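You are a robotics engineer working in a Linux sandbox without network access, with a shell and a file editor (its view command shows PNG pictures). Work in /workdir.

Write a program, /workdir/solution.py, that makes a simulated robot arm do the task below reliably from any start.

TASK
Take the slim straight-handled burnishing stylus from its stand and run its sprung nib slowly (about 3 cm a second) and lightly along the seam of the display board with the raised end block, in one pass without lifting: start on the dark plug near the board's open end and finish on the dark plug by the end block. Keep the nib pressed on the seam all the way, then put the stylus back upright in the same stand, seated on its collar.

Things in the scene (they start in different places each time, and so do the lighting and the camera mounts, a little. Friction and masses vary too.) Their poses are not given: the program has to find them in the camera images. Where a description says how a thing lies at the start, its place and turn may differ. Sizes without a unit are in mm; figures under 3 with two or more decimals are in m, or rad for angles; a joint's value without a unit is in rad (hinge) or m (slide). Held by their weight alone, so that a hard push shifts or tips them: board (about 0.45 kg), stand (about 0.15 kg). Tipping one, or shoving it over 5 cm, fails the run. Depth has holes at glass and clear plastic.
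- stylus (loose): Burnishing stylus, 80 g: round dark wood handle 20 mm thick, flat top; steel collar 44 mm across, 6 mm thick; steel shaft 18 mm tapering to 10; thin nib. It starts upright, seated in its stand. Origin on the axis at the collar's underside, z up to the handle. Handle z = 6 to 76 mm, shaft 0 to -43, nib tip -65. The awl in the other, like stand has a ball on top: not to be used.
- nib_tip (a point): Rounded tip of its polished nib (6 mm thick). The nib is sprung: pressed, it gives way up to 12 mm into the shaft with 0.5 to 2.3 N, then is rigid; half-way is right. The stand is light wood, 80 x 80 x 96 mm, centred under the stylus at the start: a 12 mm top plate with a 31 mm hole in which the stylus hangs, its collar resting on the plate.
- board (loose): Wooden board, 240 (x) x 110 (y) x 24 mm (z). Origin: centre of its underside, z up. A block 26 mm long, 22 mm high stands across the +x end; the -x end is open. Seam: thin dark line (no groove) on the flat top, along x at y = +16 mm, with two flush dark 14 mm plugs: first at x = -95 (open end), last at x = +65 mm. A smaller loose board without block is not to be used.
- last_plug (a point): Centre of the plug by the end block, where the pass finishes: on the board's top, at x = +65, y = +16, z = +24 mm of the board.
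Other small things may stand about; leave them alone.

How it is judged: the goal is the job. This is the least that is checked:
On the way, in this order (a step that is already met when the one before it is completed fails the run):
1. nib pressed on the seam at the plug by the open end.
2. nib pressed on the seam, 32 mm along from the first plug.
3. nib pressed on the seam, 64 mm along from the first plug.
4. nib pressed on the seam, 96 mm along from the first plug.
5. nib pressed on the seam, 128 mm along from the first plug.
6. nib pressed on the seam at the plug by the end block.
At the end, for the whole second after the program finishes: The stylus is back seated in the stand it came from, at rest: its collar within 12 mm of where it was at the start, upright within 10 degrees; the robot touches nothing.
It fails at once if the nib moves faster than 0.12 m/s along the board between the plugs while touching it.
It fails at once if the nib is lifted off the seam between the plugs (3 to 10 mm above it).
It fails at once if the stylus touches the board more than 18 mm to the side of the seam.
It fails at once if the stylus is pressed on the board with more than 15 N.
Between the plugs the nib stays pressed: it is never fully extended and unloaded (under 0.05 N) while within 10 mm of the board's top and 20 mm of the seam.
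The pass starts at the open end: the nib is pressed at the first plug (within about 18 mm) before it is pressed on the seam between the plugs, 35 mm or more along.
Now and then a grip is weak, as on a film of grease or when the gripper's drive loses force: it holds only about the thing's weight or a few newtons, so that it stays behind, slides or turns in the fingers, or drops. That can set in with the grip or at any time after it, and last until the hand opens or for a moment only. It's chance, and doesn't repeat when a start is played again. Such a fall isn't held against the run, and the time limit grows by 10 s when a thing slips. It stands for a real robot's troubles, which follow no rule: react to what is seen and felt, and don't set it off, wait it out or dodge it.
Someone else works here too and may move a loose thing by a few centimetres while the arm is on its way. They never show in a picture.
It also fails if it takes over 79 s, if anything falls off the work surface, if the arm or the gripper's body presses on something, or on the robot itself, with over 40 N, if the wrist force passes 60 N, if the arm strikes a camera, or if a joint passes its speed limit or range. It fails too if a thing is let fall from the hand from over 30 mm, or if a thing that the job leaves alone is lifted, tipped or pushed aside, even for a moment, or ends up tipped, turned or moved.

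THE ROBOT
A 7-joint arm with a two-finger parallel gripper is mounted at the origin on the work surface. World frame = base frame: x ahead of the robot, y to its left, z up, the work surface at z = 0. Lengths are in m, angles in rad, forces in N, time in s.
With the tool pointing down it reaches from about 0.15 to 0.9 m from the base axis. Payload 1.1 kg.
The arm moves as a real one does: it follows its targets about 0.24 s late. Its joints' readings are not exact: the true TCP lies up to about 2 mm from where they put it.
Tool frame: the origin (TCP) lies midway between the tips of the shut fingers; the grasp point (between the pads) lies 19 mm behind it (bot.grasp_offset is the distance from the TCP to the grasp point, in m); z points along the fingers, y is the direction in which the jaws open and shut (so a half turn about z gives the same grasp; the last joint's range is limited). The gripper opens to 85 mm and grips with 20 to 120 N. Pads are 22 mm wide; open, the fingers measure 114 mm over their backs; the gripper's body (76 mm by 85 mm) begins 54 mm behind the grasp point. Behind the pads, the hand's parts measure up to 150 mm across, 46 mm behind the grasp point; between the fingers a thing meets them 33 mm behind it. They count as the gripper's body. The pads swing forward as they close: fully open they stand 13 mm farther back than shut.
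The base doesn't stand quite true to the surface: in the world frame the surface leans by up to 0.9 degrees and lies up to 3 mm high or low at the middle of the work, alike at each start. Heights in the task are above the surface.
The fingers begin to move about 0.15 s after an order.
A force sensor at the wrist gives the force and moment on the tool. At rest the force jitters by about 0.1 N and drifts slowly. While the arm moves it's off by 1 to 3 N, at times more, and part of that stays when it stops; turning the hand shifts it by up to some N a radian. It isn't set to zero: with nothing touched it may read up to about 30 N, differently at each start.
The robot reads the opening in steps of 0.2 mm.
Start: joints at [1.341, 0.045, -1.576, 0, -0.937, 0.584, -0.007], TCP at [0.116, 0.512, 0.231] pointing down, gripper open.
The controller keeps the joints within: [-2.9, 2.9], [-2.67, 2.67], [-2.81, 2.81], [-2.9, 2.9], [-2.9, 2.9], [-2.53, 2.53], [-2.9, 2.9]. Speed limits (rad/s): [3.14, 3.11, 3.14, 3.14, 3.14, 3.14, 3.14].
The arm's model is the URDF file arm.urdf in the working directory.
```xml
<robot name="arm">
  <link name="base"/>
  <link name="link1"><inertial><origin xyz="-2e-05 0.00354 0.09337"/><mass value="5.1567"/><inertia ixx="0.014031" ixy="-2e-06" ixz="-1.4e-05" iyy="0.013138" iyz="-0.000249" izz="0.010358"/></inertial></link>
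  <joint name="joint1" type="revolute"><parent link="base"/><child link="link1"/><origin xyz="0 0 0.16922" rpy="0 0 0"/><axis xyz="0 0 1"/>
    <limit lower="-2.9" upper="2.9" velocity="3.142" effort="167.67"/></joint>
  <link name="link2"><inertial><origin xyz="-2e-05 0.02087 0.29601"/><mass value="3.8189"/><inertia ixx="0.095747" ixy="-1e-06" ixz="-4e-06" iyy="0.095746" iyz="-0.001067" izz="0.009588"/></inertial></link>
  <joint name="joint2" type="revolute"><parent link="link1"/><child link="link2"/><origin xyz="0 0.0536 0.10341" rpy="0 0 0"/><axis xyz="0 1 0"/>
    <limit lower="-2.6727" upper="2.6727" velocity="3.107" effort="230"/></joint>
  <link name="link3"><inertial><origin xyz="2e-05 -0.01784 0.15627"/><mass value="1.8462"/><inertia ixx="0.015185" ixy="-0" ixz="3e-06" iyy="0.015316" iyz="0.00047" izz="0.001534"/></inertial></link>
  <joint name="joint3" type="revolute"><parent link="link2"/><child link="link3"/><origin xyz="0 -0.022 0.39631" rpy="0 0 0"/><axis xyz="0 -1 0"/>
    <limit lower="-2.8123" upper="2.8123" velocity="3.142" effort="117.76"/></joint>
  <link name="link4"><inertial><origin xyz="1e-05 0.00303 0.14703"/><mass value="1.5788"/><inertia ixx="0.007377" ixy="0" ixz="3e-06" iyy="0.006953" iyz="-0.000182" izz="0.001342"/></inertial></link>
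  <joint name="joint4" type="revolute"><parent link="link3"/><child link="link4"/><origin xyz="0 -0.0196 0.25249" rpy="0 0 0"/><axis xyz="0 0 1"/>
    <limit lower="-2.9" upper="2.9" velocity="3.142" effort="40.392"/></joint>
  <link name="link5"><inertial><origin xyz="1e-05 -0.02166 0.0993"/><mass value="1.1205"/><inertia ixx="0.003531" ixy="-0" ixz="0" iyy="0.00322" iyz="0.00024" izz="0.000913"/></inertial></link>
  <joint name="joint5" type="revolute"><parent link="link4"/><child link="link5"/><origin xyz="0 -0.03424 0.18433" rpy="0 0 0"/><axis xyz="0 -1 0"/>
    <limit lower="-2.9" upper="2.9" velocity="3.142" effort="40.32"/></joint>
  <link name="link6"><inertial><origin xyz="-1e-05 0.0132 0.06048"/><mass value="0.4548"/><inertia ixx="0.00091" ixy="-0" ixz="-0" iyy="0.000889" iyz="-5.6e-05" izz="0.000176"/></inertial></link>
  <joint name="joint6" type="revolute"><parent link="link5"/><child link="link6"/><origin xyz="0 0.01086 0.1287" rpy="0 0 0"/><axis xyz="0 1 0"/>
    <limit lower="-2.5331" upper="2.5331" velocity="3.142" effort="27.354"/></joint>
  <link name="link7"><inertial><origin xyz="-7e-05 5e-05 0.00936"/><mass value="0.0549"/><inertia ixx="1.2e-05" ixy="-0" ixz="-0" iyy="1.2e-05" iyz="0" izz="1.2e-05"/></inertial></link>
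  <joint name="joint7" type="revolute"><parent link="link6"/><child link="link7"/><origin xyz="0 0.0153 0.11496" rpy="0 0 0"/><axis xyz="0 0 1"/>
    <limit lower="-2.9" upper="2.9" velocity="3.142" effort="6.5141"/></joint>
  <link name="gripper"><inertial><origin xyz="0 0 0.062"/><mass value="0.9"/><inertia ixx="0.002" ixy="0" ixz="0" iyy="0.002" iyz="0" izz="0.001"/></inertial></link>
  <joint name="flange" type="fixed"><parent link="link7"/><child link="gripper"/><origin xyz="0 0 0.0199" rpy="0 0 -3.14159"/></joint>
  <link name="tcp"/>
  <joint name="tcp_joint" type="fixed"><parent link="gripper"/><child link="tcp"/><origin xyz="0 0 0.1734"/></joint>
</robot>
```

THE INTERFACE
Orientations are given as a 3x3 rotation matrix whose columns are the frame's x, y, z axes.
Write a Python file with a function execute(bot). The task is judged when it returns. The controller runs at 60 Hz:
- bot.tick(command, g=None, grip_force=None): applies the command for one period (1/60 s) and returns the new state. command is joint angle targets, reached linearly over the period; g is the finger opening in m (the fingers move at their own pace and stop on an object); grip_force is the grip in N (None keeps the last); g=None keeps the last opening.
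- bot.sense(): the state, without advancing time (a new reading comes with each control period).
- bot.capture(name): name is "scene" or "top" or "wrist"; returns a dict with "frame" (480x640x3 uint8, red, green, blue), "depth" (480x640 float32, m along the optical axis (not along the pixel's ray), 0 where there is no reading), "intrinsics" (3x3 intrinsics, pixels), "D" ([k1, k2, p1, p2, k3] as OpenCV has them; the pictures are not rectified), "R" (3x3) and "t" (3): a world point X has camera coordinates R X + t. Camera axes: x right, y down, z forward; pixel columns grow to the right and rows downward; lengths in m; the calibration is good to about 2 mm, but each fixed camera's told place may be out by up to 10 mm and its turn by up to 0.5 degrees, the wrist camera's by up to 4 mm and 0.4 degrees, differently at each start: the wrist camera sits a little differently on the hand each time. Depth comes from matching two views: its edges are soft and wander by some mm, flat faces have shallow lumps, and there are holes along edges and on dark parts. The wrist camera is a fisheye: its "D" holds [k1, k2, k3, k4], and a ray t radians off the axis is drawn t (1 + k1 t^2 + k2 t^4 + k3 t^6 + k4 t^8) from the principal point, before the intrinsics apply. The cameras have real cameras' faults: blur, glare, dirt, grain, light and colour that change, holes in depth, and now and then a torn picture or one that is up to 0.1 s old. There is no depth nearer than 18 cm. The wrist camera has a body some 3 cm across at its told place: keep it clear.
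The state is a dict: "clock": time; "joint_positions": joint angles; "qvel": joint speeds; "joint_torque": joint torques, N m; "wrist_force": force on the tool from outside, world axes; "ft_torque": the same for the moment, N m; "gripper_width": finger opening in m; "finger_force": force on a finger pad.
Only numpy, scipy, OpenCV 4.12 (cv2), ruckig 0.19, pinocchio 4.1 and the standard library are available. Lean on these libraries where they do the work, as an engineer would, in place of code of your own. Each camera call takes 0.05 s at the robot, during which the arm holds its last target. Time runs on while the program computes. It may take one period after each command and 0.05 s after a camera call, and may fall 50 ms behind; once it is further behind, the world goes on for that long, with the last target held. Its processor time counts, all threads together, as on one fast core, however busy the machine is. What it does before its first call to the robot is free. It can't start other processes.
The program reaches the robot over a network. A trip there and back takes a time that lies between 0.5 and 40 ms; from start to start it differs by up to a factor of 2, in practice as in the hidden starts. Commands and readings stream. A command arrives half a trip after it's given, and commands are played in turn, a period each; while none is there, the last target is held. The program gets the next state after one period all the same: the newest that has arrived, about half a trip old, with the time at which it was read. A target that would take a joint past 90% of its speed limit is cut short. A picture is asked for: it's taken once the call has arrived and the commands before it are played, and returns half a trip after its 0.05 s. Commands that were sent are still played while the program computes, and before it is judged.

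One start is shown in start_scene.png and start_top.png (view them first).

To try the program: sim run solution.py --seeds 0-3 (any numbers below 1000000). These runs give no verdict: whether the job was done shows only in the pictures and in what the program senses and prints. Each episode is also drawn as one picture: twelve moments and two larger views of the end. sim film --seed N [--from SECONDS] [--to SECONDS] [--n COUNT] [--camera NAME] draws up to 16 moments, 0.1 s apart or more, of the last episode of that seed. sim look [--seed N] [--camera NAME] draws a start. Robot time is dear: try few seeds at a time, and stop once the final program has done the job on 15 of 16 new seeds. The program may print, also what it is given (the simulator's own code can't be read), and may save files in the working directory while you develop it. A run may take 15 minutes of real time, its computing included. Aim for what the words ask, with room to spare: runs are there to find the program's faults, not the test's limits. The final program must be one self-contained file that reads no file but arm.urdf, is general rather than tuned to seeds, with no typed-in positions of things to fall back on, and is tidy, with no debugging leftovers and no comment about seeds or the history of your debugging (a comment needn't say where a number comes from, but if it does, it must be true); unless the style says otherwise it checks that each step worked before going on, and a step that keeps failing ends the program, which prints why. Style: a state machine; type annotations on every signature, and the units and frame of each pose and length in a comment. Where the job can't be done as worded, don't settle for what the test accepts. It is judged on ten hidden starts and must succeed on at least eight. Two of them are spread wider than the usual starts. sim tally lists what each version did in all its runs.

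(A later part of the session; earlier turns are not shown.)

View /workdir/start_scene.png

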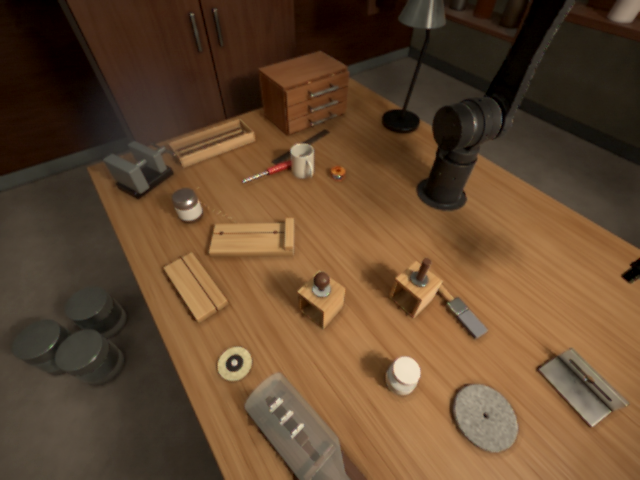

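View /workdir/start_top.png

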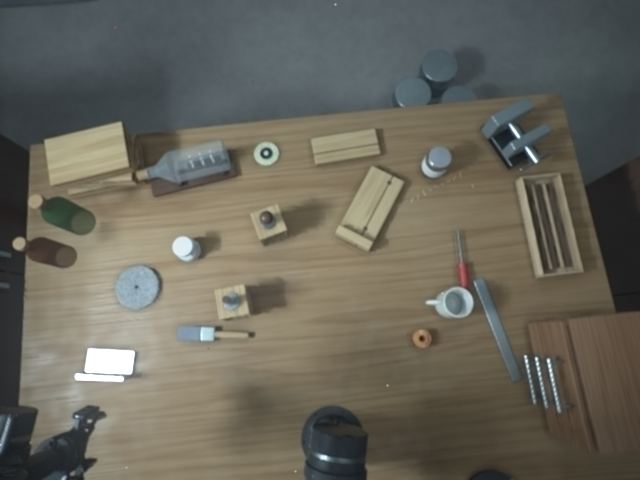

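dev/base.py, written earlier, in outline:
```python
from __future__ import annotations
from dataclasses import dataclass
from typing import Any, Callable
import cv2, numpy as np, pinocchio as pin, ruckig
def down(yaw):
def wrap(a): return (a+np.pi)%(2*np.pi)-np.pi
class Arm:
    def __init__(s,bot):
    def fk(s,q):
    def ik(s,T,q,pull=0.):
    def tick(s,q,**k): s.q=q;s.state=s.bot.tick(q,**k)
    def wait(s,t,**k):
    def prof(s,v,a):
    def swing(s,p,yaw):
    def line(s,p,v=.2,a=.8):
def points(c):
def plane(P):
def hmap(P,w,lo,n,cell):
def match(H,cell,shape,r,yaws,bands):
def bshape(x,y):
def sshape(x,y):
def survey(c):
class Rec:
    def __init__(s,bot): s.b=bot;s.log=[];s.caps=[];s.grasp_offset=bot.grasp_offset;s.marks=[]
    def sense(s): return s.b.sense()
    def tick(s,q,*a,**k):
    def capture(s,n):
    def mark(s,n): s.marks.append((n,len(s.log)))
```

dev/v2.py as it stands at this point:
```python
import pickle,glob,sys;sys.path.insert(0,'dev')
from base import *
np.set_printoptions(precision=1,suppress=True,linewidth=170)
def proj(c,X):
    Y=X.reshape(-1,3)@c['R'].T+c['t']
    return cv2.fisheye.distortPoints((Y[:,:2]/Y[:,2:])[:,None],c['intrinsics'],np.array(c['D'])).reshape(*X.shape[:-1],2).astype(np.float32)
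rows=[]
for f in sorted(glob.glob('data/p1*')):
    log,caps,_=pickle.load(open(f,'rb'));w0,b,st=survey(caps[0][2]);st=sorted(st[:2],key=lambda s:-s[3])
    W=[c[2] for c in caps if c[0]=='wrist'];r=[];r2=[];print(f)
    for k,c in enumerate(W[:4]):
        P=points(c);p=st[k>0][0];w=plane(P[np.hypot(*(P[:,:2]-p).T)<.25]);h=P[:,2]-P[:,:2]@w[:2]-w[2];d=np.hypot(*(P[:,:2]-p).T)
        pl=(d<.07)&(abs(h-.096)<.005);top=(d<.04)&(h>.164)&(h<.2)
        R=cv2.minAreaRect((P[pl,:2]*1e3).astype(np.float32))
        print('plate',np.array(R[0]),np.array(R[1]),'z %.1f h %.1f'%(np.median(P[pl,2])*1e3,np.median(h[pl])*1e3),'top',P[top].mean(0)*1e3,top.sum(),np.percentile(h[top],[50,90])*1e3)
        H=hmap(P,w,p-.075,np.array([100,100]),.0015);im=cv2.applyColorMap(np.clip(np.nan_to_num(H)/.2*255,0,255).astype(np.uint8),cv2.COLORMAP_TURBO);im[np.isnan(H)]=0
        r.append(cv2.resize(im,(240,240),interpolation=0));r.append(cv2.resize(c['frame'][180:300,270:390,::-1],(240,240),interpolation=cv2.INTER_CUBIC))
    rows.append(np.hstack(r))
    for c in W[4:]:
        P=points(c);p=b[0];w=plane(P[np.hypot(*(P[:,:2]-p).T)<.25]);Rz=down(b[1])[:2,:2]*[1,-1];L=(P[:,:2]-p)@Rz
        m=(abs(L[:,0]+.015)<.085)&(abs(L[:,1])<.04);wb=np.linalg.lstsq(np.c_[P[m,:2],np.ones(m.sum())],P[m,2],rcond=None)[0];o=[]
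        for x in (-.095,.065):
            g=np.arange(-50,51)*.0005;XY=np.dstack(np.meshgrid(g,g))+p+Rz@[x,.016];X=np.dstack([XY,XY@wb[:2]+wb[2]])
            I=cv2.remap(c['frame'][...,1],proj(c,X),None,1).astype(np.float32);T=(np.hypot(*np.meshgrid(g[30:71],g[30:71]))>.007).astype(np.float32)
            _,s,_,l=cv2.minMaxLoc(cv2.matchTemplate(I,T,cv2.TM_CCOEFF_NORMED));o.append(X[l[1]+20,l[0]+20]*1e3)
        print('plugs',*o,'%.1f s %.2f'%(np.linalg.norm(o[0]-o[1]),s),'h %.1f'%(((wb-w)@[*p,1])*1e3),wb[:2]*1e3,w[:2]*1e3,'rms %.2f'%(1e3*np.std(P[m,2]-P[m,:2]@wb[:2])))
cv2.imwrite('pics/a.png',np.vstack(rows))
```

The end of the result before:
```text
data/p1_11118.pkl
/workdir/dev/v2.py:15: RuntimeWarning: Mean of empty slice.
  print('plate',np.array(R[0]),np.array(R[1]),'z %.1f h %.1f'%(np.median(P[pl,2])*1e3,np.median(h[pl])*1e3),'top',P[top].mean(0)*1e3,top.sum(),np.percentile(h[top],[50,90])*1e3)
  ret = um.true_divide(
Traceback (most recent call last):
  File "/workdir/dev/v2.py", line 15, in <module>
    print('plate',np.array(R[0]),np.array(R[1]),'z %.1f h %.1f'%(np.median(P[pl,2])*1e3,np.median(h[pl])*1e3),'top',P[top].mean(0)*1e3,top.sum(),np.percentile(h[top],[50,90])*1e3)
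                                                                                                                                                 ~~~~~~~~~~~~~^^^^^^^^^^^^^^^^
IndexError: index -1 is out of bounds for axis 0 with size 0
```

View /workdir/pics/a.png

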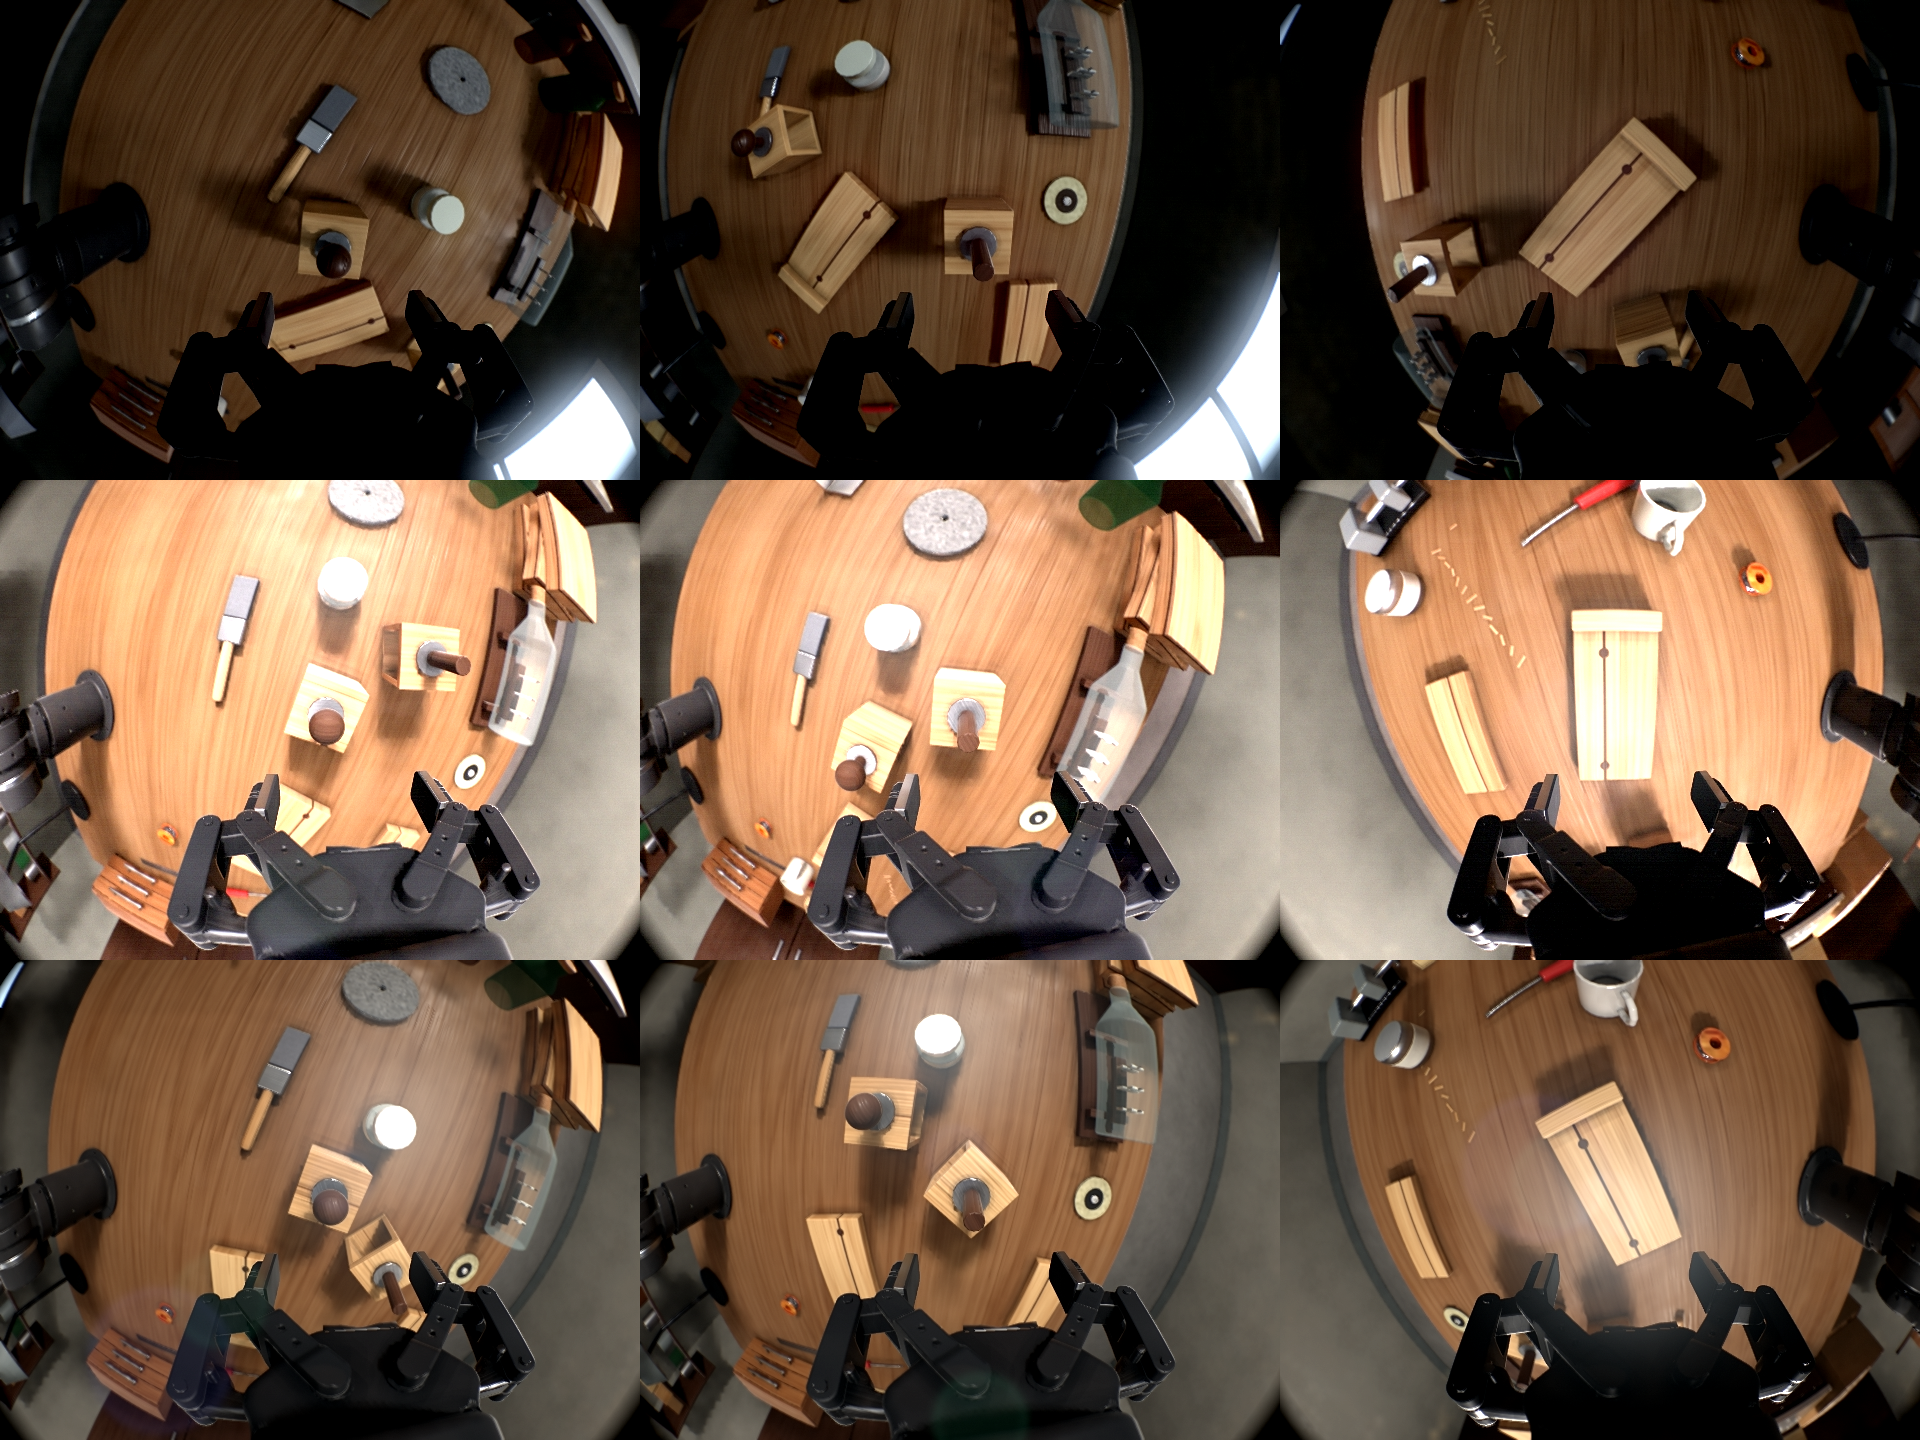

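```bash
cd /workdir; sed -i 's/np.percentile(h\[top\],/np.percentile(np.r_[h[top],0],/' dev/v2.py; python3 -W ignore dev/v2.py
```

View /workdir/pics/a.png

```text
data/p1_11118.pkl
plate [389.3 173. ] [80.3 82.5] z 99.3 h 96.2 top [nan nan nan] 0 [0. 0.]
plate [695.2  47.1] [80.5 91.9] z 98.2 h 96.2 top [693.7  53.6 173.1] 369 [172.  173.1]
plate [694.2  56.9] [80.8 81.2] z 98.2 h 96.2 top [696.   57.2 173.1] 363 [171.9 173. ]
plate [699.2  57.8] [80.3 81.7] z 98.1 h 96.2 top [699.7  54.9 173.4] 387 [172.2 173.1]
plugs [537.5  62.9  26.2] [435.4 -60.   23.8] 159.8 s 0.77 h 23.9 [13.6  7.7] [ 5.6 10.3] rms 3.96
plugs [532.5  63.4  25.5] [429.9 -60.   24.7] 160.5 s 0.77 h 24.2 [6.  1.1] [ 2.9 10.8] rms 5.14
plugs [532.   57.4  25.9] [429.9 -62.   24.3] 157.1 s 0.52 h 23.6 [22.2 -5.5] [2.6 8.2] rms 4.93
data/p1_13552.pkl
plate [509.2 158.2] [81.  78.8] z 99.9 h 96.1 top [nan nan nan] 0 [0. 0.]
plate [609.7 266. ] [80.8 82.6] z 101.8 h 96.2 top [608.1 267.5 176.9] 394 [172. 173.]
plate [604.6 266.6] [81.7 80.8] z 101.8 h 96.1 top [606.6 267.  176.6] 370 [172.  172.9]
plate [604.9 271.9] [80.7 82.4] z 101.6 h 96.1 top [606.2 268.5 176.7] 388 [172.  172.9]
plugs [541.6 -56.6  24.3] [ 500.1 -211.3   22.5] 160.1 s 0.82 h 24.0 [8.1 8.9] [7.8 7.7] rms 2.96
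plugs [538.1 -59.1  24.5] [ 496.6 -213.8   22.4] 160.1 s 0.83 h 24.1 [ 0.6 13.3] [ 3.3 14.1] rms 3.82
plugs [540.6 -62.6  24. ] [ 499.1 -217.8   22.5] 160.6 s 0.82 h 24.0 [-1.4  9.5] [-3.4  9.5] rms 0.73
data/p1_32213.pkl
plate [501.8 181.9] [80.  80.9] z 99.4 h 95.9 top [nan nan nan] 0 [0. 0.]
plate [621.7 101. ] [80.8 80.5] z 98.5 h 95.9 top [620.3 102.5 173.4] 373 [171.6 172.5]
plate [615.9 103. ] [81.7 80.5] z 98.5 h 95.9 top [618.4 102.9 173.4] 369 [171.6 172.6]
plate [618.3 108.3] [79.6 81.4] z 98.4 h 95.9 top [619.1 105.8 173.4] 366 [171.6 172.4]
plugs [418.4 -16.2  24.2] [ 450.7 -172.3   22. ] 159.3 s 0.82 h 24.0 [ 0.1 14. ] [-1.1  8.3] rms 5.47
plugs [414.4 -19.7  23.3] [ 447.2 -176.8   22.5] 160.4 s 0.83 h 23.9 [4.3 5.9] [2.5 5. ] rms 2.26
plugs [418.9 -23.2  23.4] [ 451.7 -179.8   22.6] 159.9 s 0.82 h 24.0 [11.6  7.6] [5.9 8.5] rms 2.81
```

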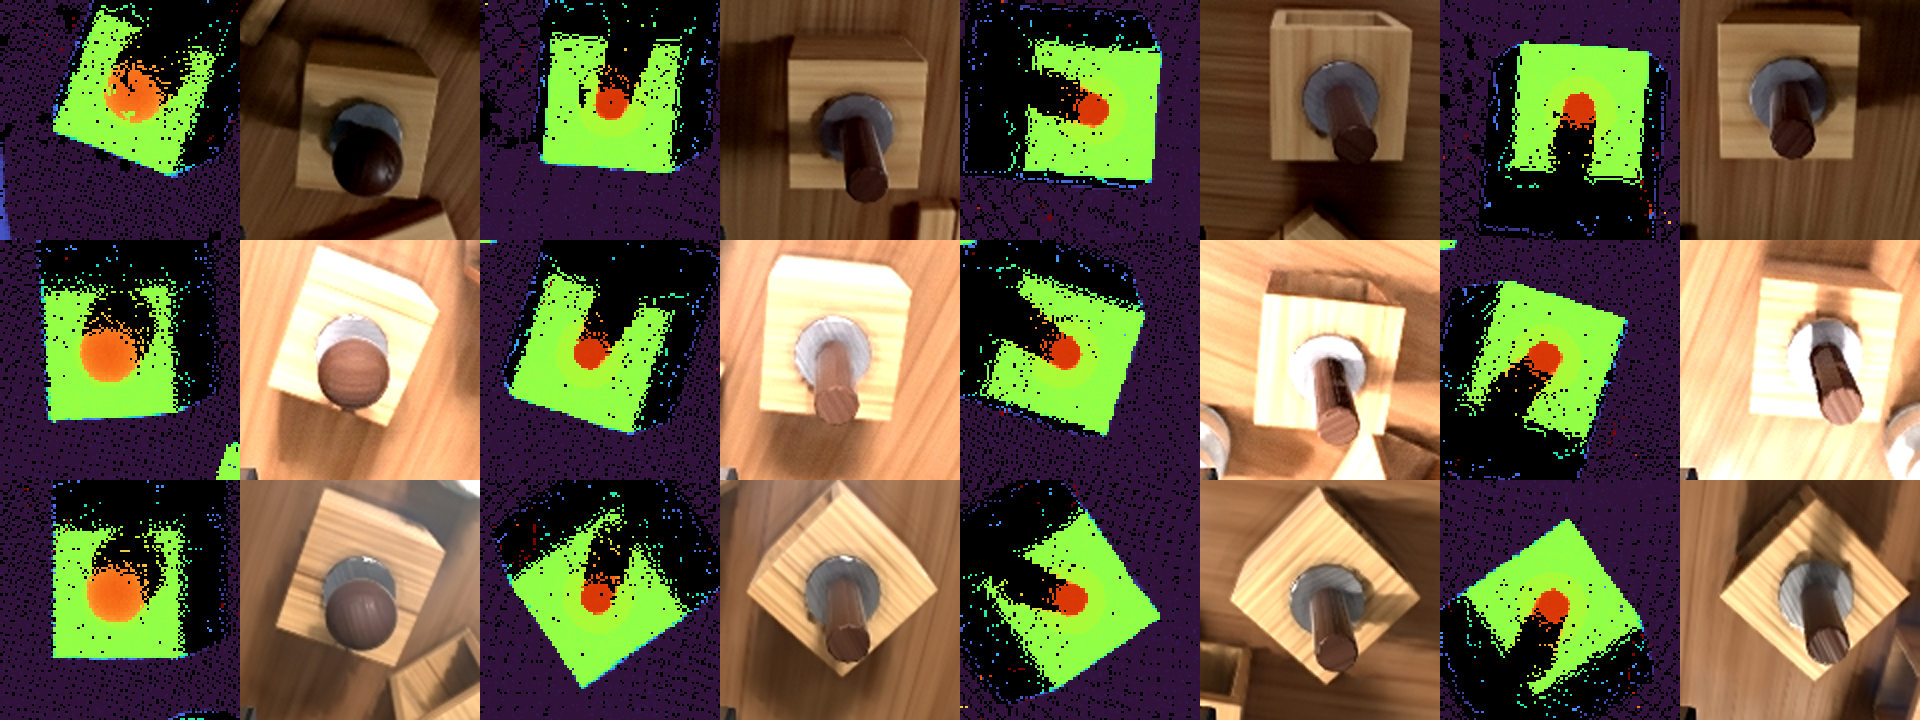

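```bash
cd /workdir; cat dev/base.py > dev/p2.py; cat >> dev/p2.py <<'E'
def proj(c,X):
    Y=X.reshape(-1,3)@c['R'].T+c['t']
    return cv2.fisheye.distortPoints((Y[:,:2]/Y[:,2:])[:,None],c['intrinsics'],np.array(c['D'])).reshape(*X.shape[:-1],2).astype(np.float32)
def execute(bot):
    bot=Rec(bot)
    try: run(bot)
    finally: bot.save('p2')
def run(bot):
    a=Arm(bot)
    w,b,st=survey(bot.capture('top'))
    st=sorted(st[:2],key=lambda s:-s[3])
    a.line(a.fk(a.q).translation+[0,0,.05])
    def cap(n): a.wait(.7);bot.mark(n);return bot.capture('wrist')
    p=st[1][0];az=np.arctan2(p[1],p[0]);T=[]
    for d in (1,-1):
        a.swing([*p,.23],az+d*np.pi/2);P=points(cap('stand'));D=np.hypot(*(P[:,:2]-p).T);w=plane(P[D<.25]);h=P[:,2]-P[:,:2]@w[:2]-w[2]
        T.append(np.median(P[(D<.07)&(abs(h-.172)<.002)],0))
    e=down(az+np.pi/2).T@(T[0]-T[1])/2;t=np.mean(T,0);print(e,t,p)
    a.line(np.r_[t[:2],.22]);G=t-[0,0,.035];a.line(G);cap('down');a.wait(.5,g=0,grip_force=60);cap('grip');print(a.state)
    a.line(G+[0,0,.02]);cap('lift');a.line(G+[0,0,.16]);cap('up')
    p=b[0];az2=np.arctan2(p[1],p[0]);yaw=min((b[1]+np.pi/2,b[1]-np.pi/2),key=lambda y:abs(wrap(y-az2)))
    a.swing([*(p-.07*down(yaw)[:2,0]),.3],yaw);a.line(np.r_[p-.07*down(yaw)[:2,0],.24]);c=cap('board')
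    P=points(c);w=plane(P[np.hypot(*(P[:,:2]-p).T)<.25]);lo=p-.2;H=hmap(P,w,lo,np.array([100,100]),.004)
    S,Y=match(H,.004,bshape,.155,b[1]+np.radians(np.arange(-30,30,3.)),[(.016,.033),(.033,.056),(-.02,.016)])
    j,i=np.unravel_index(S.argmax(),S.shape);p=lo+.004*np.array([i,j]);Rz=down(Y[j,i])[:2,:2]*[1,-1];o=[];print(S.max(),p-b[0])
    for x in (-.095,.065):
        g=np.arange(-50,51)*.0005;XY=np.dstack(np.meshgrid(g,g))+p+Rz@[x,.016];X=np.dstack([XY,XY@w[:2]+w[2]+.024])
        I=cv2.remap(c['frame'][...,1],proj(c,X),None,1).astype(np.float32);T=(np.hypot(*np.meshgrid(g[30:71],g[30:71]))>.007).astype(np.float32)
        _,s,_,l=cv2.minMaxLoc(cv2.matchTemplate(I,T,cv2.TM_CCOEFF_NORMED));o.append(X[l[1]+20,l[0]+20]-down(yaw)@e+[0,0,.106])
    print(o,np.linalg.norm(o[0]-o[1]))
    a.line(np.r_[o[0][:2],.24]);a.line(o[0]+[0,0,.012]);cap('hover');a.line(o[0]+[0,0,.004],.02);cap('near')
    a.line(o[0]-[0,0,.006],.008,.05);cap('press');bot.capture('scene');a.line(o[1]-[0,0,.006],.03,.1);cap('end');bot.capture('scene');a.line(o[1]+[0,0,.004],.008,.05);cap('off')
    a.line(np.r_[o[1][:2],.3]);yaw=az-np.pi/2;v=G-.06*down(yaw)[:,0];a.swing(v+[0,0,.16],yaw);cap('back');a.line(G+[0,0,.08]);a.line(G+[0,0,.01],.06);a.line(G+[0,0,.0005],.02);cap('seat');a.wait(.8,g=.085);a.line(G+[0,0,.095]);cap('done')
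E
time sim run dev/p2.py --seeds 0-3
```

```text
seed 0: ran (41.77 s, 0.92 s of it while the program computed)
  peaks (forces smoothed over 0.04 s; joint_speed as a share of its limit): {'wrist_N': 8.88, 'joint_speed': 0.7}
  printed:
    [-0.00122034  0.0007251  -0.00014424] [0.60720835 0.26809051 0.17782104] [0.616 0.272]
    {'clock': 9.625, 'joint_positions': array([ 4.09722712e-01,  4.21751575e-01, -1.32352154e+00,  6.29126765e-05,
           -8.08381935e-01,  5.87177181e-01,  1.56492169e+00]), 'qvel': array([ 1.05267917e-03,  9.94260979e-05, -8.40318111e-05,  4.63432538e-05,
            1.17285724e-04, -1.55054914e-03,  2.55946827e-04]), 'joint_torque': array([ -2.83438591, -24.43120544,  15.22241075,  -1.48702765,
             2.68197224,  -0.76154337,   0.06220708]), 'wrist_force': array([1.50923164, 2.61438451, 0.02915429]), 'ft_torque': array([-0.02819645,  0.20529441,  0.03203925]), 'finger_force': 59.283467531204224, 'gripper_width': 0.018582}
    0.8030451 [-0.008  0.   ]
    [array([ 0.5399273 , -0.05856564,  0.13029799]), array([ 0.49801625, -0.21361378,  0.12799437])] 0.1606292806759803
    data/p2_13552.pkl
seed 1: ran (41.93 s, 0.85 s of it while the program computed)
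  peaks (forces smoothed over 0.04 s; joint_speed as a share of its limit): {'wrist_N': 7.21, 'joint_speed': 0.7}
  printed:
    [-6.87823243e-04 -2.86614164e-03  2.02899479e-05] [0.69664681 0.05410403 0.17422942] [0.688 0.064]
    {'clock': 10.0083, 'joint_positions': array([ 7.19037811e-02,  5.03840032e-01, -1.22354920e+00,  6.64663071e-05,
           -7.82726808e-01,  6.30743667e-01,  1.54993876e+00]), 'qvel': array([-0.00087647, -0.00254511, -0.00054075, -0.00075166,  0.00130008,
            0.0009321 ,  0.00233485]), 'joint_torque': array([ -5.64089367, -26.77146136,  15.45256071,  -1.51520109,
             2.81767232,  -1.06414092,  -0.10849728]), 'wrist_force': array([-1.27561286, -4.354497  ,  4.90483045]), 'ft_torque': array([-0.02185323,  0.14489542,  0.01003694]), 'finger_force': 59.26064729690552, 'gripper_width': 0.018582}
    0.8365715 [ 0.012 -0.012]
    [array([0.5343131 , 0.06166954, 0.13188311]), array([ 0.43162184, -0.06167382,  0.12998499])] 0.16050757358051293
    data/p2_11118.pkl
seed 2: ran (42.27 s, 0.88 s of it while the program computed)
  peaks (forces smoothed over 0.04 s; joint_speed as a share of its limit): {'wrist_N': 9.12, 'joint_speed': 0.7}; upsets: ['board was moved 19 mm at 17.8 s']
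  printed:
    [-2.22357177e-03  5.28398004e-04 -1.23996868e-05] [0.6196751  0.10388886 0.17434944] [0.624 0.104]
    {'clock': 9.8583, 'joint_positions': array([ 1.59867501e-01,  3.45454230e-01, -1.42662452e+00,  6.28551375e-05,
           -8.29564683e-01,  5.39251433e-01,  1.56550827e+00]), 'qvel': array([-0.00052831, -0.00065335, -0.00182511, -0.00282546,  0.00128047,
           -0.00271739,  0.00061307]), 'joint_torque': array([  4.42579243, -21.6551676 ,  15.14584008,  -1.52456827,
             2.62451044,  -0.89364976,   0.16964831]), 'wrist_force': array([-2.33980354, -2.4827837 ,  1.2920981 ]), 'ft_torque': array([-0.05919927,  0.14684762,  0.02721056]), 'finger_force': 59.27141010761261, 'gripper_width': 0.018582}
    0.82482433 [-0.008 -0.004]
    [array([ 0.41696387, -0.02127023,  0.12921572]), array([ 0.44972974, -0.17777385,  0.12852236])] 0.15989829543106962
    data/p2_32213.pkl
seed 3: ran (41.76 s, 0.87 s of it while the program computed)
  peaks (forces smoothed over 0.04 s; joint_speed as a share of its limit): {'wrist_N': 9.53, 'joint_speed': 0.7}; upsets: ['board was moved 25 mm at 14.9 s']
  printed:
    [ 1.32573433e-03 -1.86457384e-04 -3.10920127e-05] [0.61172278 0.12927925 0.17660049] [0.616 0.128]
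    {'clock': 9.8083, 'joint_positions': array([ 2.02009427e-01,  3.36792220e-01, -1.43257284e+00,  6.15305106e-05,
           -8.33077930e-01,  5.38443217e-01,  1.56791805e+00]), 'qvel': array([ 0.00056836,  0.00224982,  0.00146287, -0.00194211,  0.00180806,
            0.0014336 ,  0.00035443]), 'joint_torque': array([  4.24577133, -21.42779935,  15.05489734,  -1.42839382,
             2.60871047,  -0.97206545,   0.16138563]), 'wrist_force': array([ 0.36677365, -1.19257012,  9.34038659]), 'ft_torque': array([-0.09948231,  0.23305365,  0.02267936]), 'finger_force': 59.33857619762421, 'gripper_width': 0.018582}
    0.80237025 [-0.012  0.028]
    [array([ 0.55525928, -0.29715736,  0.128497  ]), array([ 0.53172976, -0.13812722,  0.13027924])] 0.1607712602389509
    data/p2_16884.pkl
seed 0 drawn, picture: /workdir/pics/film_8_0.png
seed 1 drawn, picture: /workdir/pics/film_8_1.png
seed 2 drawn, picture: /workdir/pics/film_8_2.png
seed 3 drawn, picture: /workdir/pics/film_8_3.png
4 run

real	0m42.577s
user	0m0.026s
sys	0m0.000s
```

```bash
cd /workdir; cat > dev/plot.py <<'E'
import pickle,glob,sys;sys.path.insert(0,'dev')
from base import *
class B:
    def sense(s): return {'joint_positions':REST}
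a=Arm(B());rows=[];ims=[]
for f in sys.argv[1:]:
    log,caps,marks=pickle.load(open(f,'rb'))
    t=np.array([l[1]['clock'] for l in log]);F=np.array([l[1]['wrist_force'] for l in log]);M=np.array([l[1]['ft_torque'] for l in log]);z=np.array([a.fk(l[1]['joint_positions']).translation[2] for l in log])
    im=np.full((400,1900,3),255,np.uint8);x=(t-7)/(t[-1]-7)*1900;k=len(t)//2
    for y in range(0,400,40): cv2.line(im,(0,y),(1900,y),(220,220,220))
    for n,i,c in caps: cv2.line(im,(int(x[i-1]),0),(int(x[i-1]),400),(200,200,200));cv2.putText(im,'%.1f'%t[i-1],(int(x[i-1]),12),0,.4,(0,0,0))
    for v,col in ((F[:,0]-F[k,0],(150,150,255)),(F[:,1]-F[k,1],(120,220,120)),(F[:,2]-F[k,2],(255,0,0)),(z*30-7,(0,0,0))):
        cv2.polylines(im,[np.c_[x,200-40*v].astype(np.int32)],False,col)
    rows.append(im)
    W=[c[2] for c in caps if c[0]=='wrist']
    if 'p2' in f: ims.append(np.hstack([cv2.resize(W[k]['frame'][140:380,220:460,::-1],(380,380)) for k in (3,6,9,10,12)]))
cv2.imwrite('pics/a.png',np.vstack(rows))
if ims: cv2.imwrite('pics/b.png',np.vstack(ims))
E
python3 dev/plot.py data/p2*
```

View /workdir/pics/a.png

View /workdir/pics/b.png

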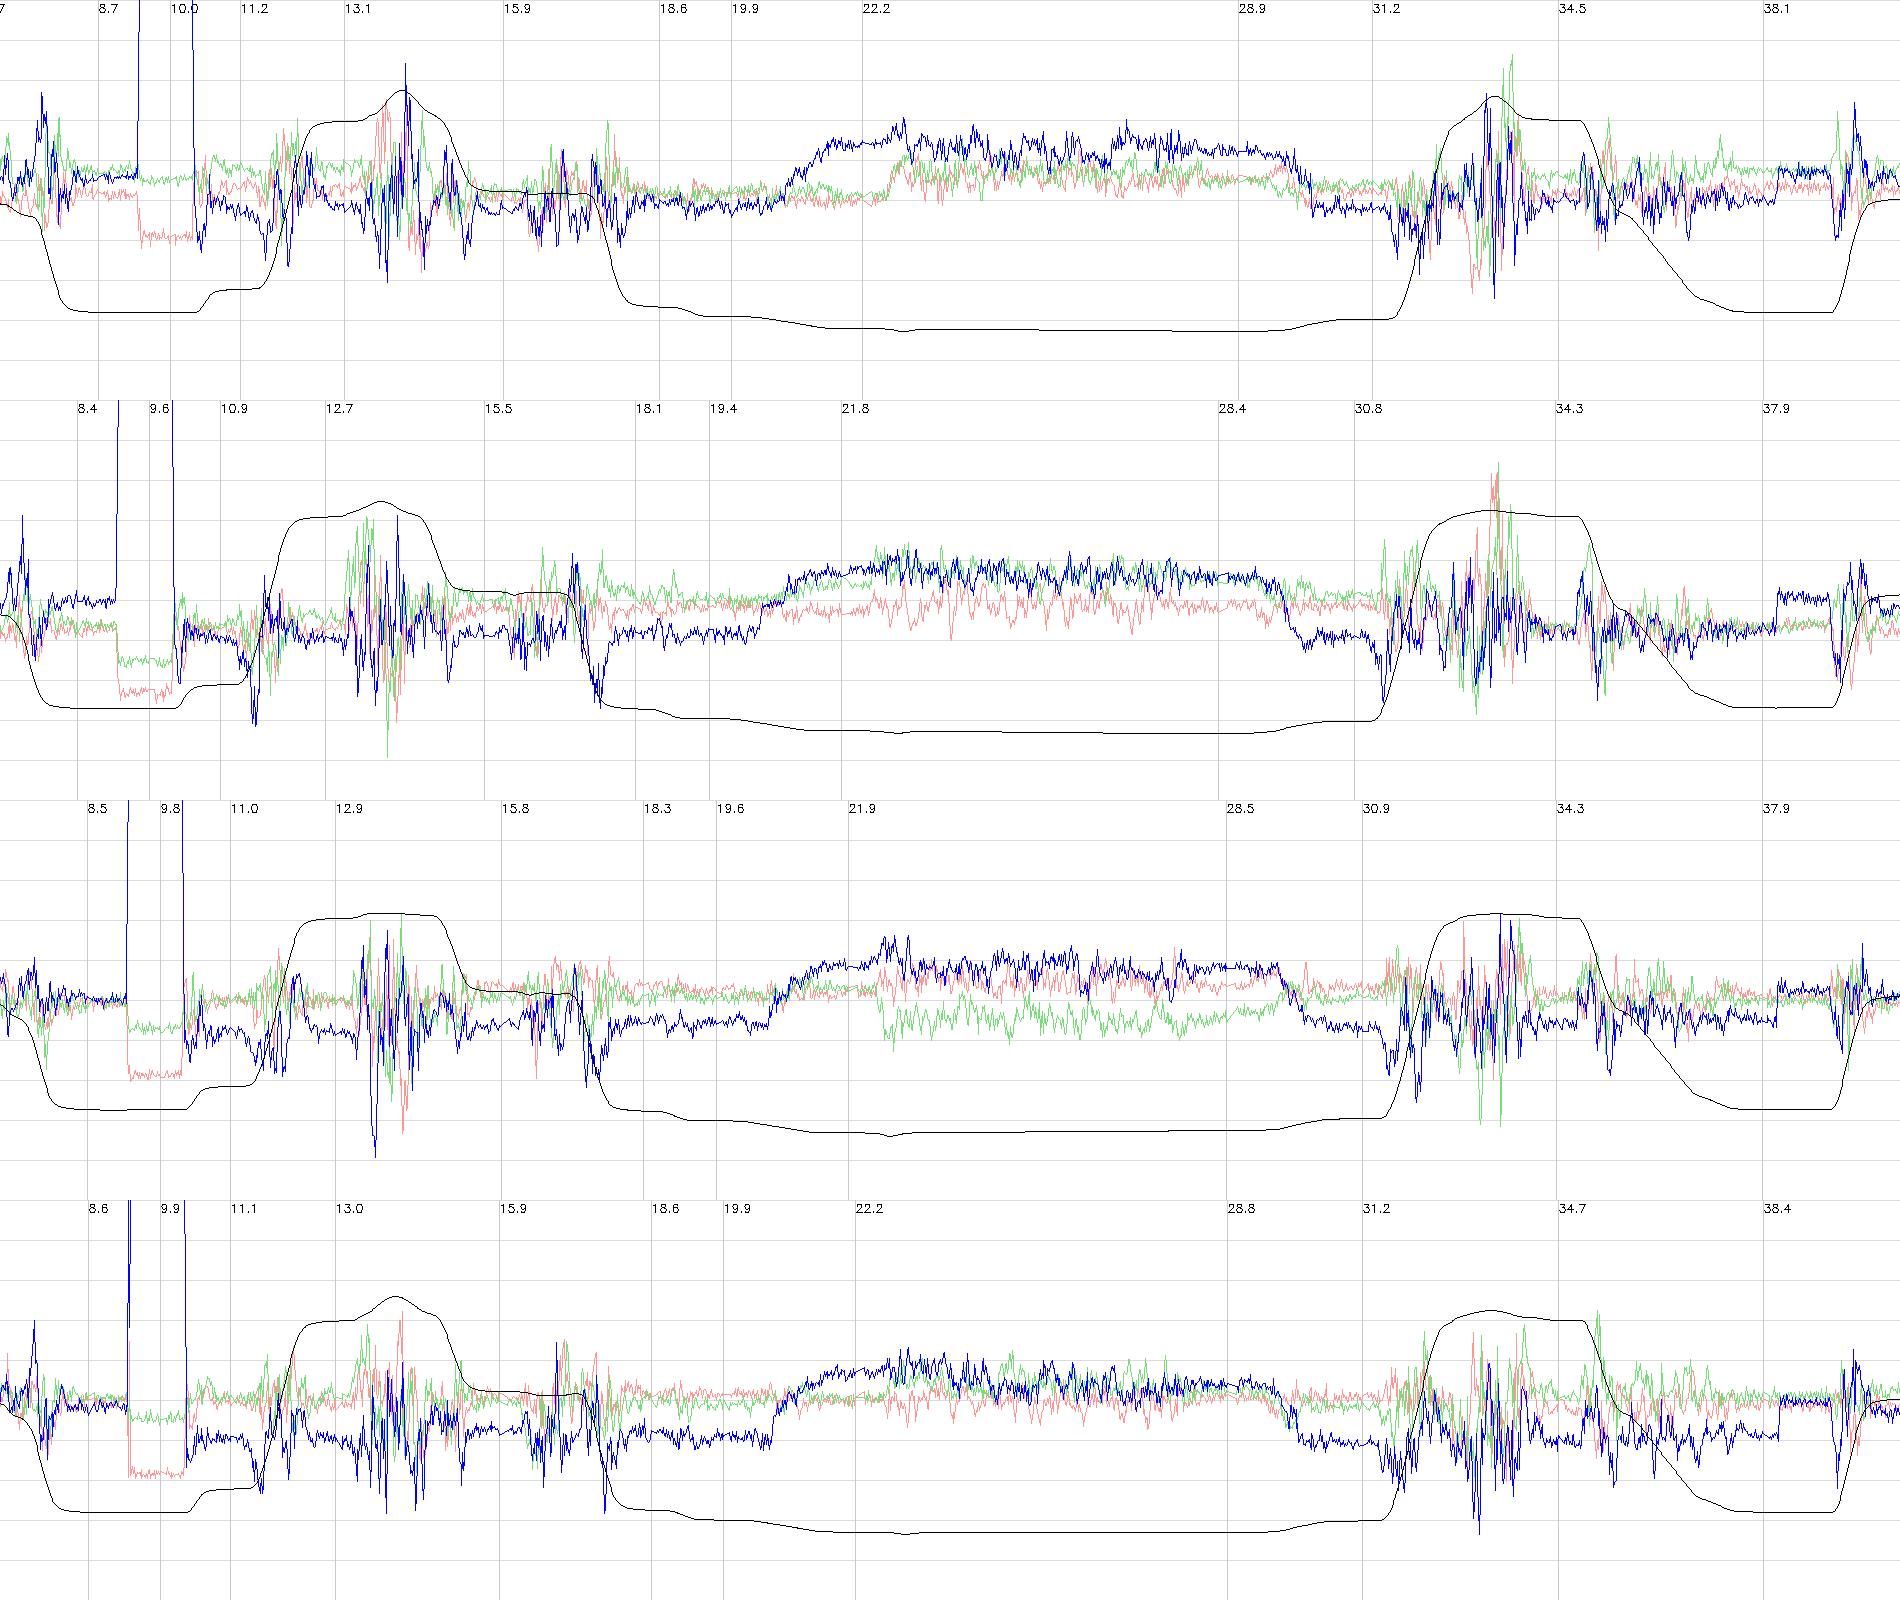

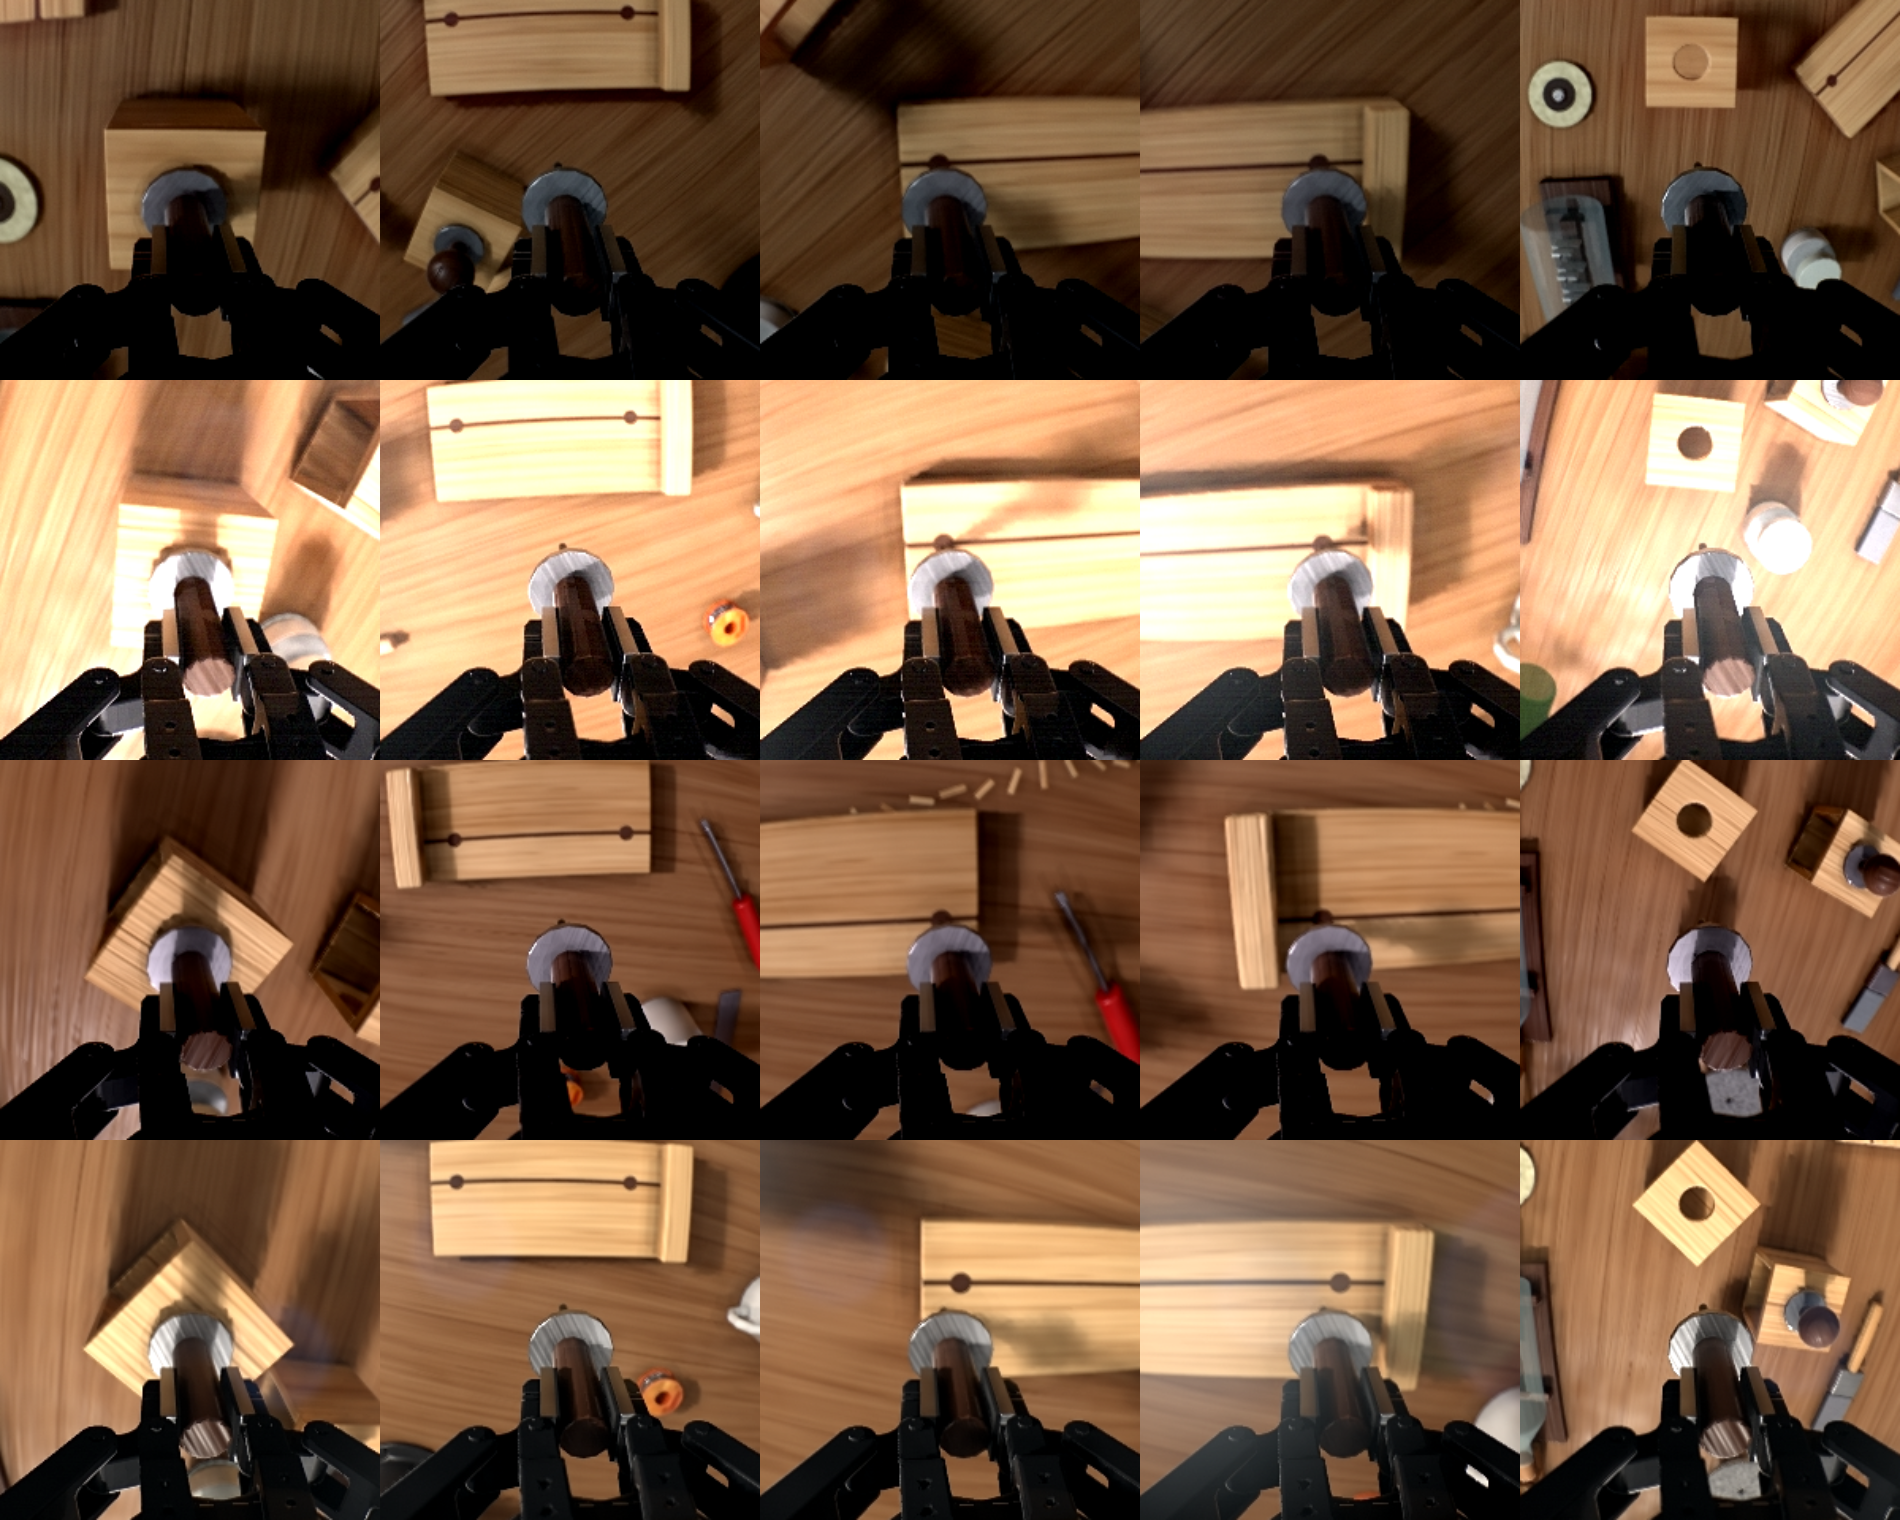

